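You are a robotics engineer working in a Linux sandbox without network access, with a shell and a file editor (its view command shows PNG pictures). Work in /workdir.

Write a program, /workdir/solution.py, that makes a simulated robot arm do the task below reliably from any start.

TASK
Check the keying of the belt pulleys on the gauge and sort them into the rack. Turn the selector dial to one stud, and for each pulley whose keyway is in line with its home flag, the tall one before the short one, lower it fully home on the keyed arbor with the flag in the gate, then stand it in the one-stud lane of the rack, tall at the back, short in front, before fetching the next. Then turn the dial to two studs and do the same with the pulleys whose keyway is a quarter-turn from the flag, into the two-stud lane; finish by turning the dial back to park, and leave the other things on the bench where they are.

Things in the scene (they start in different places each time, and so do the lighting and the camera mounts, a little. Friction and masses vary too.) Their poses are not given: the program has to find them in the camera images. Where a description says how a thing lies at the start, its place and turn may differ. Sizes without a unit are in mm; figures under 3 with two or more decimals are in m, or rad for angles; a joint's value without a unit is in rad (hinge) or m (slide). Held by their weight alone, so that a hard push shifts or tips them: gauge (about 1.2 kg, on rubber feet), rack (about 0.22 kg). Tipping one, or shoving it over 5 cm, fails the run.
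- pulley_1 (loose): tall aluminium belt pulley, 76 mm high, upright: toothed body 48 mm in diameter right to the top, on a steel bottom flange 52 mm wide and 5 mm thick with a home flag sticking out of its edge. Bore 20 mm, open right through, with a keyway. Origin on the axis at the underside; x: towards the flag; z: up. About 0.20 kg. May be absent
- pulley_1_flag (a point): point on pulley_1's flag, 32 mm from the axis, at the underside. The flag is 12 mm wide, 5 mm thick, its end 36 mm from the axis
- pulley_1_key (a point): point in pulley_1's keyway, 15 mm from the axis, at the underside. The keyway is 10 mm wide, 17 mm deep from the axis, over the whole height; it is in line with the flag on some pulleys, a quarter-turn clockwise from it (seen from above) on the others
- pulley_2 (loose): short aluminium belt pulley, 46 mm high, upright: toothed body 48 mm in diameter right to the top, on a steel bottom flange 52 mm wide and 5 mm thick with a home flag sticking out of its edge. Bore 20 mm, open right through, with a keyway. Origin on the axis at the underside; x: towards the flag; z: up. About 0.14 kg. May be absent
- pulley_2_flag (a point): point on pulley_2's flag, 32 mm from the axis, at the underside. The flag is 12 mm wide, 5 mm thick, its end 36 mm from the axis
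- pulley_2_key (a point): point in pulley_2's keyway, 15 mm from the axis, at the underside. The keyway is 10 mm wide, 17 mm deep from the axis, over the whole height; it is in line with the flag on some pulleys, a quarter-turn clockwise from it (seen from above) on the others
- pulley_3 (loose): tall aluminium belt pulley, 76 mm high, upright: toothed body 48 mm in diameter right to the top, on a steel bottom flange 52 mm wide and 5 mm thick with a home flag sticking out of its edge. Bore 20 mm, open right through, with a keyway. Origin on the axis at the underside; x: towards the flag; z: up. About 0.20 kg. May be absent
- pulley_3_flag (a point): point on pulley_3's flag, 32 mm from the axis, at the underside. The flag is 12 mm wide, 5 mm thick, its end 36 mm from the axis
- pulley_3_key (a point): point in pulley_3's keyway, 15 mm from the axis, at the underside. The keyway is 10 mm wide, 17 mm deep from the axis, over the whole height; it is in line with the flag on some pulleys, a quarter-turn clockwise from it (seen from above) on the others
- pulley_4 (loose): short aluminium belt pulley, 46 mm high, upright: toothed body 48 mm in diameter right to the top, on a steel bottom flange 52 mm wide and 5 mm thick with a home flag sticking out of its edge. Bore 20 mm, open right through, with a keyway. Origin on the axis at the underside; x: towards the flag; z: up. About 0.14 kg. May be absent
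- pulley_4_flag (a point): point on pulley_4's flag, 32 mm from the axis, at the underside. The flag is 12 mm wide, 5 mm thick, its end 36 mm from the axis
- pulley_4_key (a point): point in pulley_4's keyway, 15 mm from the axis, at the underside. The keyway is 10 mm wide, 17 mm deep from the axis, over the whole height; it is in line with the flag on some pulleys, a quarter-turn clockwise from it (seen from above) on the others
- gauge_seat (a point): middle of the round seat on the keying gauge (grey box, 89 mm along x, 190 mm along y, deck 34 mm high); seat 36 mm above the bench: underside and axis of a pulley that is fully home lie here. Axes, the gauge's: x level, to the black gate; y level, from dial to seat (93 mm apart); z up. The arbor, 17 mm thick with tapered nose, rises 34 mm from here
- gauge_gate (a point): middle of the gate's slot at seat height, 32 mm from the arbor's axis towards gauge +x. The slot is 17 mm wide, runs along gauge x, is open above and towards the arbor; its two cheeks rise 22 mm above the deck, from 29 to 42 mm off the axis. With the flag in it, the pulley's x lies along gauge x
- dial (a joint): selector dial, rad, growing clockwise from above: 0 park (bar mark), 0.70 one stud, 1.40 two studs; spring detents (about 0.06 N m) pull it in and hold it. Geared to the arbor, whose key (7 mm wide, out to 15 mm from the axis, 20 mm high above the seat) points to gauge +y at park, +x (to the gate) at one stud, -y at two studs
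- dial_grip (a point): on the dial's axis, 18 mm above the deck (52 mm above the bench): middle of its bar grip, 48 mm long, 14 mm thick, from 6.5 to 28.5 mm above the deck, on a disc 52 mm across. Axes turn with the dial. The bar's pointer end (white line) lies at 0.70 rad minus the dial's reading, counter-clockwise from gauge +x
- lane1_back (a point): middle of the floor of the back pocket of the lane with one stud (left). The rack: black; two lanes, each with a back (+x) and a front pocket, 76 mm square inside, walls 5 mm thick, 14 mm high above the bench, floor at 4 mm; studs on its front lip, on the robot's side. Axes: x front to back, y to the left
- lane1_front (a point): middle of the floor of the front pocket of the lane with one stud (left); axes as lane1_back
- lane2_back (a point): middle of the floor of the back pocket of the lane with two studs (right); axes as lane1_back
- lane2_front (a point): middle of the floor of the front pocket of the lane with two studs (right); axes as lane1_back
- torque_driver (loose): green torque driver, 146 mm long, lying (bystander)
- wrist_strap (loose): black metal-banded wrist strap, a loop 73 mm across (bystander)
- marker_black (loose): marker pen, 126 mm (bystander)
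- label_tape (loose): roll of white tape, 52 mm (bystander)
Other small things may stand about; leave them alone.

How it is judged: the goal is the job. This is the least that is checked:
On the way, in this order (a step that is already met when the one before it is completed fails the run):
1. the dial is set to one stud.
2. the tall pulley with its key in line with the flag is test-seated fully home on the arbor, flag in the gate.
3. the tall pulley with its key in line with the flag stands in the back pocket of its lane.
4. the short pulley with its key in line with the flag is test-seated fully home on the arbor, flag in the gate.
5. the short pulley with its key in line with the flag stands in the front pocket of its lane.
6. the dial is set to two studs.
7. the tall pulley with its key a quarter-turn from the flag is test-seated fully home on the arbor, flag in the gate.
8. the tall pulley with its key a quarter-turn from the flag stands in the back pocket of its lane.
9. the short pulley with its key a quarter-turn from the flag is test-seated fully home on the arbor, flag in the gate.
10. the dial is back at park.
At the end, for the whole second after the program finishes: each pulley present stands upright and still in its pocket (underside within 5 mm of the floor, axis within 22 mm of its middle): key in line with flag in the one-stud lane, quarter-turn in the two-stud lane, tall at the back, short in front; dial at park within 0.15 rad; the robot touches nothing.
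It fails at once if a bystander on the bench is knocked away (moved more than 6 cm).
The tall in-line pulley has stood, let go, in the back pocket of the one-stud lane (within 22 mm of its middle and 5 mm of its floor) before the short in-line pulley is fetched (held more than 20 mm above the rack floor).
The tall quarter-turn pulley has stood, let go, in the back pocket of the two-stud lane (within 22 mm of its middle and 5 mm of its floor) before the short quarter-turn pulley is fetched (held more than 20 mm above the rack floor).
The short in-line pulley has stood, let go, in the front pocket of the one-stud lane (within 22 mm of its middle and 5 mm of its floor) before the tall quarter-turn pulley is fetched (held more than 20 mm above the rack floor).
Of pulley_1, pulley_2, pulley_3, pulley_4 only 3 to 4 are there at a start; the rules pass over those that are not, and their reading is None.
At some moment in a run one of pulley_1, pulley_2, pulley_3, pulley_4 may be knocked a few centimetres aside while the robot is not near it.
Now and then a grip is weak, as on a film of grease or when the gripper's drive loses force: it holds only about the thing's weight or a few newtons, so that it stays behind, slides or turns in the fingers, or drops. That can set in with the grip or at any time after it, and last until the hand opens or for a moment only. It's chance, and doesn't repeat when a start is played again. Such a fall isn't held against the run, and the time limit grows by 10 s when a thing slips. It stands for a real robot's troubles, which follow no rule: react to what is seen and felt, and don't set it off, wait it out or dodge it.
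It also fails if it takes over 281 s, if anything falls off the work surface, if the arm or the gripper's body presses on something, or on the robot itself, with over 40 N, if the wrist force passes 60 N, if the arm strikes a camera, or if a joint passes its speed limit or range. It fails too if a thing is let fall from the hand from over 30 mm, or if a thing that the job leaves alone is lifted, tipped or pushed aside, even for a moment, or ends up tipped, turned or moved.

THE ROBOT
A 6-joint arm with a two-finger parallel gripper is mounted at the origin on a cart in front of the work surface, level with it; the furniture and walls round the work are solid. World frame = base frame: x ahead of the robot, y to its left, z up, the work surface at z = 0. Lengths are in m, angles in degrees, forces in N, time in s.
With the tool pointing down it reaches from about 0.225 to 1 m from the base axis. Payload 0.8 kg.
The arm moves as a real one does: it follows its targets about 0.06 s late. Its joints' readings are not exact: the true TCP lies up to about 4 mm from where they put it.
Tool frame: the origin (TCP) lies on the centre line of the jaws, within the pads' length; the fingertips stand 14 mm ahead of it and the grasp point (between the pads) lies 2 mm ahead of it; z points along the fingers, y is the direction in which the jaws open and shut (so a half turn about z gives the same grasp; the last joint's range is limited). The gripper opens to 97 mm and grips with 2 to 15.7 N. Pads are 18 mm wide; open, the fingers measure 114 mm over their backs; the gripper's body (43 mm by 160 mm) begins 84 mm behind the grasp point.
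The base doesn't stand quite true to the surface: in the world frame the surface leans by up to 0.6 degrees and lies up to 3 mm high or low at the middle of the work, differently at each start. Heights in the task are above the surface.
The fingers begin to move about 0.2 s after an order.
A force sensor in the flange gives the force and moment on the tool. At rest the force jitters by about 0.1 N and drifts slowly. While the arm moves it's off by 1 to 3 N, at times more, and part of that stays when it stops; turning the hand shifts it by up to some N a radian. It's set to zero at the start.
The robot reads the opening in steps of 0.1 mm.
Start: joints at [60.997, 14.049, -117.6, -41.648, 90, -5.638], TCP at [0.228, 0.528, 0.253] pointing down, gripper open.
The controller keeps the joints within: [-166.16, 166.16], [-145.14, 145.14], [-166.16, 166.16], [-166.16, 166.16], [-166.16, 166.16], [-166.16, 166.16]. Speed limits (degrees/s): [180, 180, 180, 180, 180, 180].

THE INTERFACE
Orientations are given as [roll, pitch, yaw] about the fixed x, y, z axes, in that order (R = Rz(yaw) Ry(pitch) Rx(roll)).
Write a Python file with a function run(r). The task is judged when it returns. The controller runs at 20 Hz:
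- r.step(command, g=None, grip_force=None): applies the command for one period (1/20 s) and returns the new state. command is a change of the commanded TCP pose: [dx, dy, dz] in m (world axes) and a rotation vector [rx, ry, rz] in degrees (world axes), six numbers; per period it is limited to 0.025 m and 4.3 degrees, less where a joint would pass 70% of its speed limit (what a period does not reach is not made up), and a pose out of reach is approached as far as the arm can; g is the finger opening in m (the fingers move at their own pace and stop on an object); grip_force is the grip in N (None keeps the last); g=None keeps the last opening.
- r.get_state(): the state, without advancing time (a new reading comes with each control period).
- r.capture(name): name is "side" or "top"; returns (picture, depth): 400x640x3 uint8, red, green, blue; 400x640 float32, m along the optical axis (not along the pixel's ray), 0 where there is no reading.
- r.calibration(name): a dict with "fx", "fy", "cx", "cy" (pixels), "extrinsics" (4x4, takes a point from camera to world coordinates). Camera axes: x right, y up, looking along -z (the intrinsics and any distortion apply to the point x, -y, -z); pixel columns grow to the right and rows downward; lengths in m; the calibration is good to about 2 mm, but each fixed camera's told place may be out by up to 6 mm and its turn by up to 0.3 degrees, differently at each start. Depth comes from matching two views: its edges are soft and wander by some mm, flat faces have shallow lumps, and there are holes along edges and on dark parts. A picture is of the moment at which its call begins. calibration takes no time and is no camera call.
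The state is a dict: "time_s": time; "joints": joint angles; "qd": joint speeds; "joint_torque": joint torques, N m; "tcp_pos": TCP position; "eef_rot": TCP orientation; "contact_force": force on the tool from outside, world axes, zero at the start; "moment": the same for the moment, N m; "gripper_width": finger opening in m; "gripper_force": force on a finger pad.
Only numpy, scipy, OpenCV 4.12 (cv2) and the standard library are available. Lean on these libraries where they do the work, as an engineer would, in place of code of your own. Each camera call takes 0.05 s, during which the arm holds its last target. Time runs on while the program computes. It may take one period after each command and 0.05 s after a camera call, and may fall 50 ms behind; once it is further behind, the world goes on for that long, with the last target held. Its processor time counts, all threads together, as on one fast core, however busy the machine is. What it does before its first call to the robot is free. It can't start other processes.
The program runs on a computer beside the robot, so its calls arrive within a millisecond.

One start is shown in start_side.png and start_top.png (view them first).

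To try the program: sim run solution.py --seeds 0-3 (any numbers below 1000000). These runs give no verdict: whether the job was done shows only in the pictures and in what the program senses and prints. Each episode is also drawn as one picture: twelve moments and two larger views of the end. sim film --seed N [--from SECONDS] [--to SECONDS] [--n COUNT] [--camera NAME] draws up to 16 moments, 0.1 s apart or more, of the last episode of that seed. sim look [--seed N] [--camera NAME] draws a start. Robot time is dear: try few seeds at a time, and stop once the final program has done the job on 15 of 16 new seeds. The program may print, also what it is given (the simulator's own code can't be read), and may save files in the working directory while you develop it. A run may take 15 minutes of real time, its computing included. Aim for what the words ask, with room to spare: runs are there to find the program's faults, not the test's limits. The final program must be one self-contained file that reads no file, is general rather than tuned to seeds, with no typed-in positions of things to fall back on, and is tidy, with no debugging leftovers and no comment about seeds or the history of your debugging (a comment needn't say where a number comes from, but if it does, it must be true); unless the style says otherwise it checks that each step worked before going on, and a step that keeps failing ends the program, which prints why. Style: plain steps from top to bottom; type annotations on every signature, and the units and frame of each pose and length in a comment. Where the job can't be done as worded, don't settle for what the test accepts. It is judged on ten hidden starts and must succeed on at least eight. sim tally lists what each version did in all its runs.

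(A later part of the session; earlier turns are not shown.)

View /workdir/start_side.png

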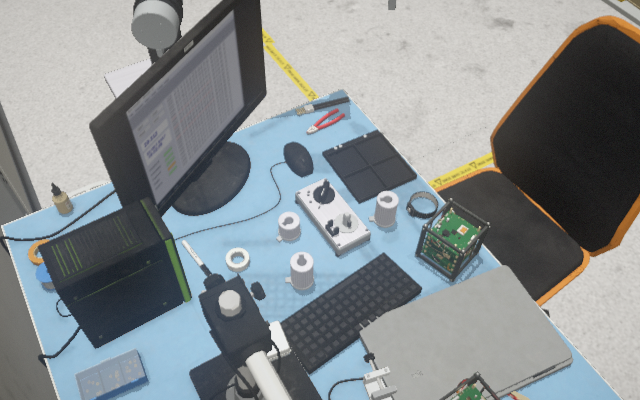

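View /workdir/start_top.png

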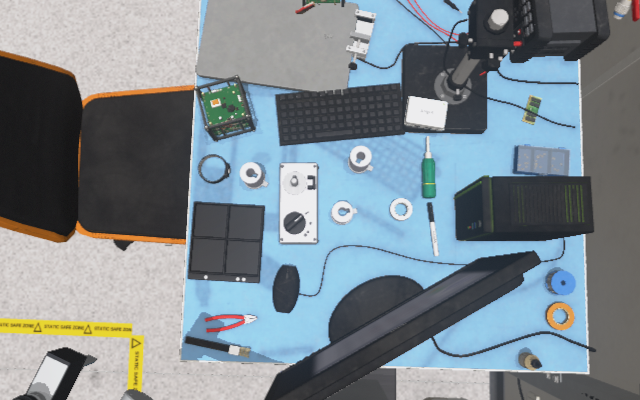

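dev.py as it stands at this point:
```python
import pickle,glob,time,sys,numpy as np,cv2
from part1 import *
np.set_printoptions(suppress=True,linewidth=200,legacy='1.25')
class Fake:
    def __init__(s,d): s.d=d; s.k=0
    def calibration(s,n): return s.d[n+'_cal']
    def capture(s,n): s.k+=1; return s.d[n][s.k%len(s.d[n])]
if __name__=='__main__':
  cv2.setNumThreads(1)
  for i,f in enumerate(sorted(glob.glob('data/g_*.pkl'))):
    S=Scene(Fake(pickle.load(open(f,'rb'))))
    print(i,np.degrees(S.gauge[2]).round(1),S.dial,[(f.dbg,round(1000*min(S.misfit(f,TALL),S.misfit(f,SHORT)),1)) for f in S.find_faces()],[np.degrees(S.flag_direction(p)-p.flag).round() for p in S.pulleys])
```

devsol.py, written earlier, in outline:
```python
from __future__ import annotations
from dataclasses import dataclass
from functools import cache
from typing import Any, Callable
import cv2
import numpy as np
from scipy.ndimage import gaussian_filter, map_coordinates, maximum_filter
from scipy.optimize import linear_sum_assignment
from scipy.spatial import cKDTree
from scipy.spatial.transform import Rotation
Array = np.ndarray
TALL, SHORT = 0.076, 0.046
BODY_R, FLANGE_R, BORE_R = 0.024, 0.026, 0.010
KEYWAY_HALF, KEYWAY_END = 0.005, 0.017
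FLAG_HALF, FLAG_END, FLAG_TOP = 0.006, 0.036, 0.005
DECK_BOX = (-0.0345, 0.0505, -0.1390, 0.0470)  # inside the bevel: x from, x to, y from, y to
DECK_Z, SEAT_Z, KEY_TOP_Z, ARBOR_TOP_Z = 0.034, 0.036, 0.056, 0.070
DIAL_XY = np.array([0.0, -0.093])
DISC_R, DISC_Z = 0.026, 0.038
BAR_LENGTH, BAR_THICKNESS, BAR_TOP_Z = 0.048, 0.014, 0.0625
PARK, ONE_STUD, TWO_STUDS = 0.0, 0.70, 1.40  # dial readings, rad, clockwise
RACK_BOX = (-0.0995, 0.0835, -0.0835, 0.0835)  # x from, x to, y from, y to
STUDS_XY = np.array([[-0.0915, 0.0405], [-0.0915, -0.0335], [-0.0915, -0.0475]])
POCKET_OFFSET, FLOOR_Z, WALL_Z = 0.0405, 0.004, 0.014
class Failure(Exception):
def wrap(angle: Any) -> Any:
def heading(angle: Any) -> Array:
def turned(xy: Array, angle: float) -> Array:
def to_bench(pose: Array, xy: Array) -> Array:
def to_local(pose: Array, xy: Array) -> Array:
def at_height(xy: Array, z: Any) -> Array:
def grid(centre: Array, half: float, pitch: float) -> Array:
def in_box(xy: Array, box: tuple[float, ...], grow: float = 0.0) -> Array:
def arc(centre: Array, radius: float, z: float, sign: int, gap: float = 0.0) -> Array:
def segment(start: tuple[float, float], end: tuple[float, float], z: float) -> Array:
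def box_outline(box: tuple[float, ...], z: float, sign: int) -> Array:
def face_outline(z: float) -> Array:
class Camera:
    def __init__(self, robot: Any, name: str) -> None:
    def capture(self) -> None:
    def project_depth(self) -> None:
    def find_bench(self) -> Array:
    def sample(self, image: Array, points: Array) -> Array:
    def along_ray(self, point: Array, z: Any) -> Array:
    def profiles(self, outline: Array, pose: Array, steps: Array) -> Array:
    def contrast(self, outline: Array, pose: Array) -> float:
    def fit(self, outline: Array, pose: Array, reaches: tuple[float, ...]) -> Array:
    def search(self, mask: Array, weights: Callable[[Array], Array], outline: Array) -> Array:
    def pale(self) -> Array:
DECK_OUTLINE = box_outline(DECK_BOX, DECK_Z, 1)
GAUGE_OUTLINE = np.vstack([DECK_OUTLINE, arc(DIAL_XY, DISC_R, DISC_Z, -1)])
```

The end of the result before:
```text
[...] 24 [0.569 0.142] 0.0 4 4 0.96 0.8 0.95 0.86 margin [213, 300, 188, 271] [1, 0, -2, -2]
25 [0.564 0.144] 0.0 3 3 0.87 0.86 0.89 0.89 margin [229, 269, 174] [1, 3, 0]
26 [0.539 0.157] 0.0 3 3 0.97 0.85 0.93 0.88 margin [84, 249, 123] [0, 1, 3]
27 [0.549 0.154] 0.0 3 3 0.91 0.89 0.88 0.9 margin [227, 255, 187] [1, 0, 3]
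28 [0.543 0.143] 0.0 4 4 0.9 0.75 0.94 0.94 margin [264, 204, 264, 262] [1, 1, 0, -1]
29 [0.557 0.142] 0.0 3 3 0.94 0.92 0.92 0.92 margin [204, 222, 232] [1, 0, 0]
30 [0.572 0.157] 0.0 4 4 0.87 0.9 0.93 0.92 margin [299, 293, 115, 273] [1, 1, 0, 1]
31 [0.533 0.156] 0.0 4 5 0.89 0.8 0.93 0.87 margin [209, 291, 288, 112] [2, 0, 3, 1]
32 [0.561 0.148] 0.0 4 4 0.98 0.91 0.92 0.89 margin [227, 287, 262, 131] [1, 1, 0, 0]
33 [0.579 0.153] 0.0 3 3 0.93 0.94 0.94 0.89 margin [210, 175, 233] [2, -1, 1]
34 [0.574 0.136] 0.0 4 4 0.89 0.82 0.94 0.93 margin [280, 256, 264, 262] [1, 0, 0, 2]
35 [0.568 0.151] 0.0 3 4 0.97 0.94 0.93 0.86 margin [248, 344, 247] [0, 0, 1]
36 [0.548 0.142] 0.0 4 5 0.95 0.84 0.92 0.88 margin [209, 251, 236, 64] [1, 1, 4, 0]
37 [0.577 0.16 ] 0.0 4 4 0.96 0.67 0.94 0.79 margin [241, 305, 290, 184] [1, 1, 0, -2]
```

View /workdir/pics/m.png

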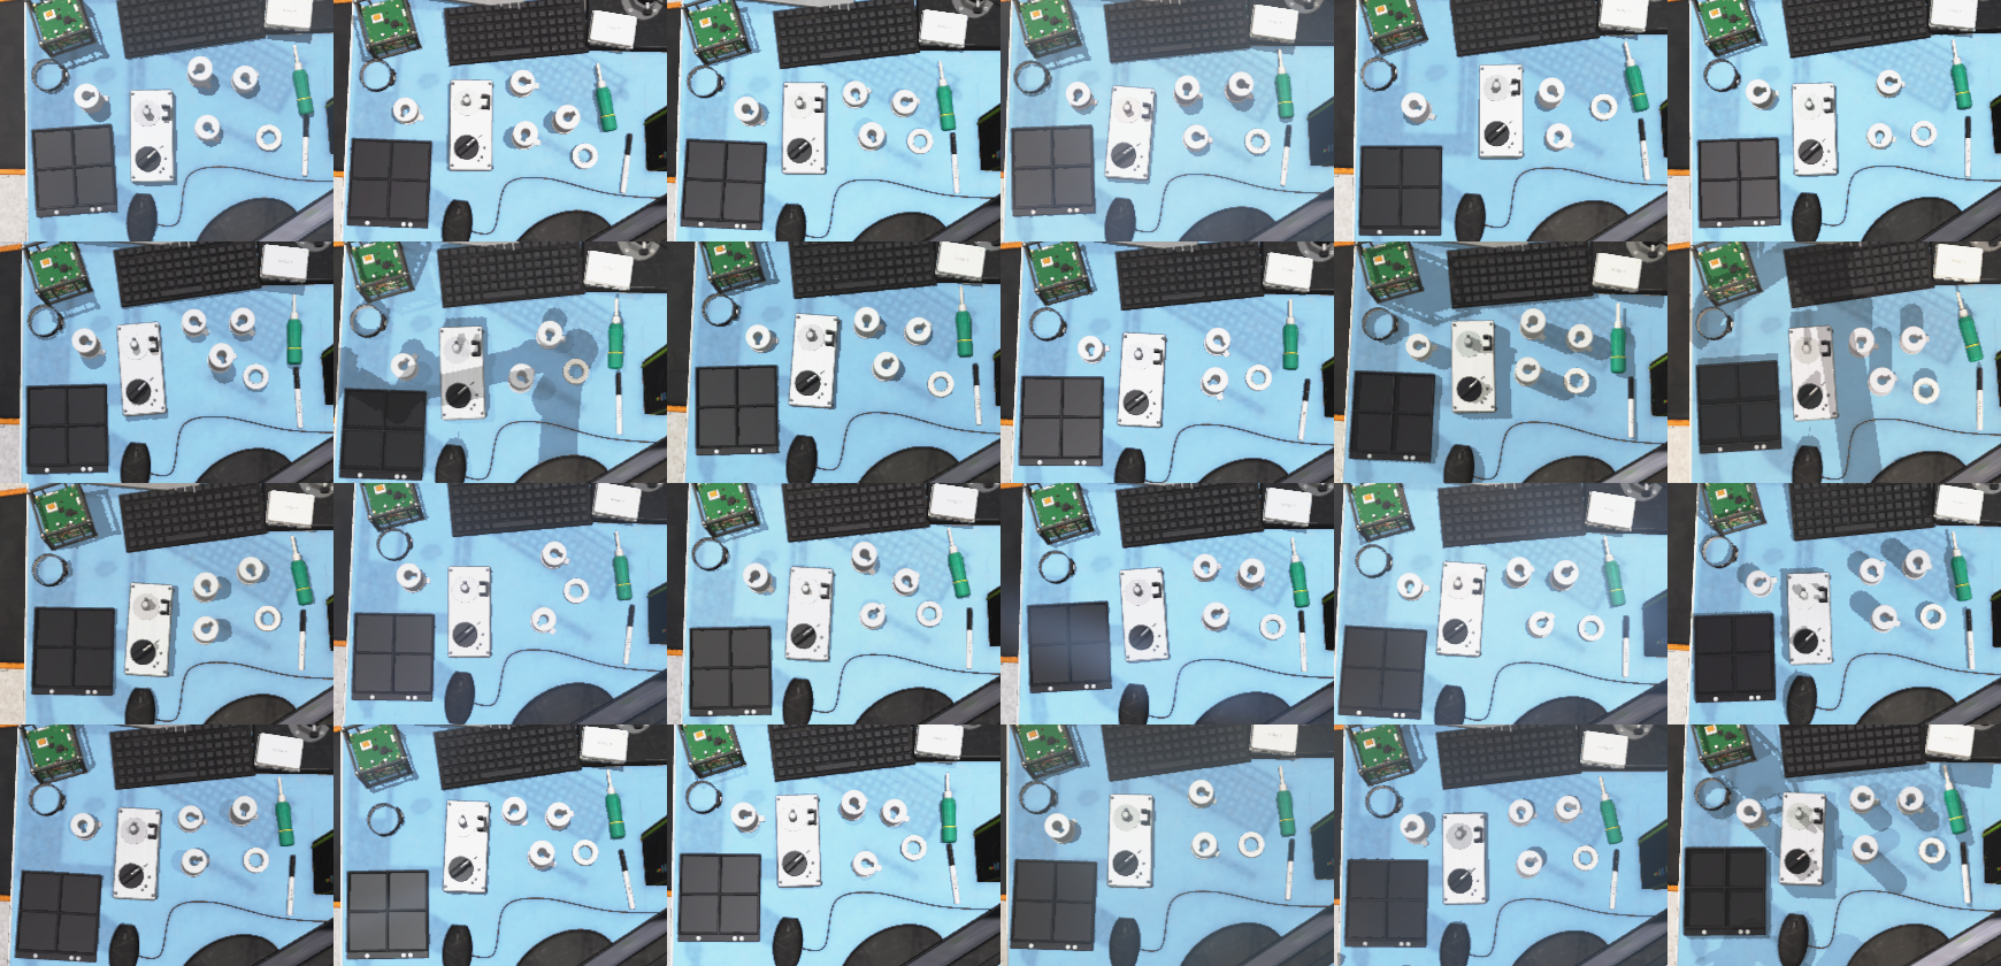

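```bash
cd /workdir; export OPENBLAS_NUM_THREADS=1; cat part1.py part2.py tail.py > devsol.py; cat > dev11.py <<'E'
from dev import Fake
import devsol,glob,pickle,time
from devsol import *
cv2.setNumThreads(1); R=[]
devsol.LOG=lambda *a:R.append((min(x[3] for x in a[1]),a[1][0][2]))
for i,f in enumerate(sorted(glob.glob('data/[gh]_*.pkl'))):
    S=Scene(Fake(pickle.load(open(f,'rb')))); R.clear()
    ex=[(f.point.round(3),round(min(S.misfit(f,TALL),S.misfit(f,SHORT)),3)) for f in S.find_faces() if min(S.misfit(f,TALL),S.misfit(f,SHORT))>.005]
    plan_turn(S,.7); S.dial=1.4; plan_turn(S,0)
    for p in S.pulleys: plan_trip(S,p,True)
    r=S.rack; t=time.process_time(); S.update(); t=time.process_time()-t
    print(i,(r*[1e3,1e3,57.3]).round(),((S.rack-r)*[1e3,1e3,57.3]).round(),R,ex,round(t,1))
E
python3 dev11.py
```

```text
0 [510. 301.  -3.] [-0. -0.  0.] [(0.96, -10), (0.96, -10), (1.0, 10), (0.82, 0), (1.0, 5), (1.0, 0)] [(array([0.845, 0.334, 0.093]), 0.017)] 0.6
1 [486. 305.  -1.] [-0.  0. -0.] [(1.0, 0), (1.0, 0), (1.0, 20), (1.0, 0), (1.0, 10), (1.0, 0)] [] 0.6
2 [499. 293.  -2.] [ 0. -0.  0.] [(0.96, -15), (0.96, -15), (1.0, 10), (0.99, 0), (1.0, 5), (1.0, 0)] [(array([0.841, 0.33 , 0.092]), 0.016)] 0.6
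3 [533. 299.  -2.] [0. 5. 0.] [(0.9, 0), (0.9, 0), (0.99, 15), (1.0, 0), (1.0, 0), (1.0, 0)] [] 0.6
4 [503. 302.  -1.] [-0. -0.  0.] [(1.0, 0), (1.0, 0), (1.0, 15), (1.0, 5), (1.0, 5), (1.0, 0)] [] 0.6
5 [502. 296.  -2.] [-0. -0. -0.] [(1.0, 0), (1.0, 0), (0.99, 15), (1.0, 0), (1.0, 10), (1.0, 0)] [] 0.6
6 [505. 300.  -3.] [-0. -0. -0.] [(0.87, -20), (0.87, 20), (1.0, 25), (1.0, 5), (1.0, 0)] [] 0.5
7 [493. 296.  -1.] [0. 0. 0.] [(1.0, 0), (1.0, 0), (1.0, 10), (1.0, 10), (1.0, 0), (1.0, 5)] [] 0.7
8 [529. 305.   3.] [ 0. -0. -0.] [(1.0, 0), (1.0, 0), (1.0, 10), (1.0, 0), (1.0, 5), (1.0, 0)] [] 0.6
9 [511. 294.   3.] [-0. -0.  0.] [(1.0, 0), (1.0, 0), (1.0, 15), (1.0, 0), (1.0, 0), (1.0, 0)] [] 0.6
10 [526. 305.   2.] [ 0.  0. -0.] [(1.0, 0), (1.0, 0), (1.0, 20), (1.0, 0), (1.0, 10), (1.0, 0)] [(array([0.842, 0.337, 0.091]), 0.015)] 0.6
11 [516. 297.  -1.] [0. 0. 0.] [(0.86, 0), (0.86, 0), (1.0, 15), (1.0, 0), (1.0, 0)] [] 0.5
12 [503. 304.  -4.] [ 0.  0. -0.] [(1.0, 0), (1.0, 0), (1.0, 10), (1.0, 5), (1.0, 10), (1.0, 0)] [] 1.0
13 [528. 301.  -3.] [-0.  0.  0.] [(1.0, 0), (1.0, 0), (1.0, 20), (1.0, 0), (1.0, 0), (1.0, 5)] [] 0.5
14 [531. 300.   3.] [-0. -0. -0.] [(0.71, -20), (0.71, 20), (1.0, 15), (1.0, 0), (1.0, 0), (1.0, 0)] [] 0.9
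15 [508. 302.  -1.] [-0.  0. -0.] [(1.0, 0), (1.0, 0), (0.99, 10), (1.0, 15), (1.0, 5), (1.0, 0)] [] 0.6
16 [516. 310.  -3.] [-0. -0.  0.] [(1.0, 0), (1.0, 0), (1.0, 15), (1.0, 0), (1.0, 10), (1.0, 5)] [] 0.7
17 [527. 290.   3.] [-0. -0.  0.] [(1.0, 0), (1.0, 0), (1.0, 15), (1.0, 0), (1.0, 0), (1.0, 5)] [] 0.6
18 [475. 302.  -0.] [ 0. -0. -0.] [(1.0, 0), (1.0, 0), (1.0, 25), (1.0, 0), (1.0, 0)] [] 0.6
19 [505. 307.  -0.] [-0. -0.  0.] [(0.82, 0), (0.82, 0), (1.0, 20), (1.0, 0), (1.0, 0)] [(array([0.847, 0.343, 0.091]), 0.015)] 0.5
20 [506. 295.   0.] [-0. -0.  0.] [(1.0, 0), (1.0, 0), (1.0, 10), (1.0, 0), (1.0, 5), (1.0, 0)] [] 0.6
21 [492. 295.  -1.] [-0. -0.  0.] [(1.0, 0), (1.0, 0), (1.0, 10), (1.0, 0), (1.0, 5)] [] 0.6
22 [523. 290.   3.] [ 0. -0. -0.] [(1.0, 0), (1.0, 0), (1.0, 15), (1.0, 0), (1.0, 10), (1.0, 0)] [] 1.2
23 [523. 290.   1.] [-0. -0. -0.] [(0.98, -5), (0.98, 5), (1.0, 15), (1.0, 0), (1.0, 0)] [] 1.1
24 [519. 299.  -1.] [-0.  0.  0.] [(1.0, 0), (1.0, 0), (1.0, 5), (1.0, 0), (1.0, 5), (1.0, 0)] [] 1.3
25 [557. 292.   2.] [-0. -0. -0.] [(1.0, 0), (1.0, 0), (1.0, 15), (1.0, 0), (1.0, 5)] [] 0.5
26 [553. 302.  -2.] [-0.  0.  0.] [(0.93, -20), (0.93, 20), (1.0, 15), (1.0, 0), (1.0, 0)] [] 0.7
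27 [509. 303.   0.] [-0.  0. -0.] [(0.83, 0), (0.83, 0), (0.99, 20), (1.0, 0), (1.0, 0)] [] 0.4
28 [479. 294.   2.] [-0.  0. -0.] [(1.0, 0), (1.0, 0), (1.0, 15), (1.0, 10), (1.0, 0), (1.0, 0)] [] 0.6
29 [548. 292.   3.] [-0.  0. -0.] [(0.96, 0), (0.96, 0), (1.0, 15), (1.0, 5), (1.0, 0)] [] 0.4
30 [496. 303.  -2.] [-0.  0.  0.] [(1.0, 0), (1.0, 0), (0.96, 20), (1.0, 5), (1.0, 0), (1.0, 0)] [] 0.5
31 [505. 307.   3.] [ 0.  0. -0.] [(0.76, -20), (0.76, -20), (1.0, 15), (1.0, 0), (1.0, 0), (0.98, 0)] [(array([0.836, 0.336, 0.092]), 0.016)] 0.6
32 [487. 297.  -3.] [-0.  0. -0.] [(1.0, 0), (1.0, 0), (0.99, 10), (1.0, 10), (1.0, 0), (0.98, 0)] [] 0.6
33 [500. 306.  -1.] [-0. -0. -0.] [(1.0, 0), (1.0, 0), (1.0, 15), (1.0, 5), (1.0, 5)] [] 0.5
34 [515. 291.  -1.] [-0. -0. -0.] [(1.0, 0), (1.0, 0), (1.0, 20), (1.0, 0), (1.0, 5), (1.0, 0)] [] 0.6
35 [498. 298.  -3.] [-0.  0. -0.] [(1.0, 0), (1.0, 0), (1.0, 15), (1.0, 0), (1.0, 0)] [(array([0.834, 0.331, 0.091]), 0.015)] 0.6
36 [514. 295.  -1.] [-0. -0. -0.] [(0.98, 0), (0.98, 0), (1.0, 15), (1.0, 0), (1.0, 0), (1.0, 5)] [(array([0.836, 0.328, 0.091]), 0.015)] 0.5
37 [522. 308.   2.] [ 0.  1. -0.] [(1.0, 0), (1.0, 0), (0.99, 10), (1.0, 0), (1.0, 0), (1.0, 5)] [] 0.7
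```

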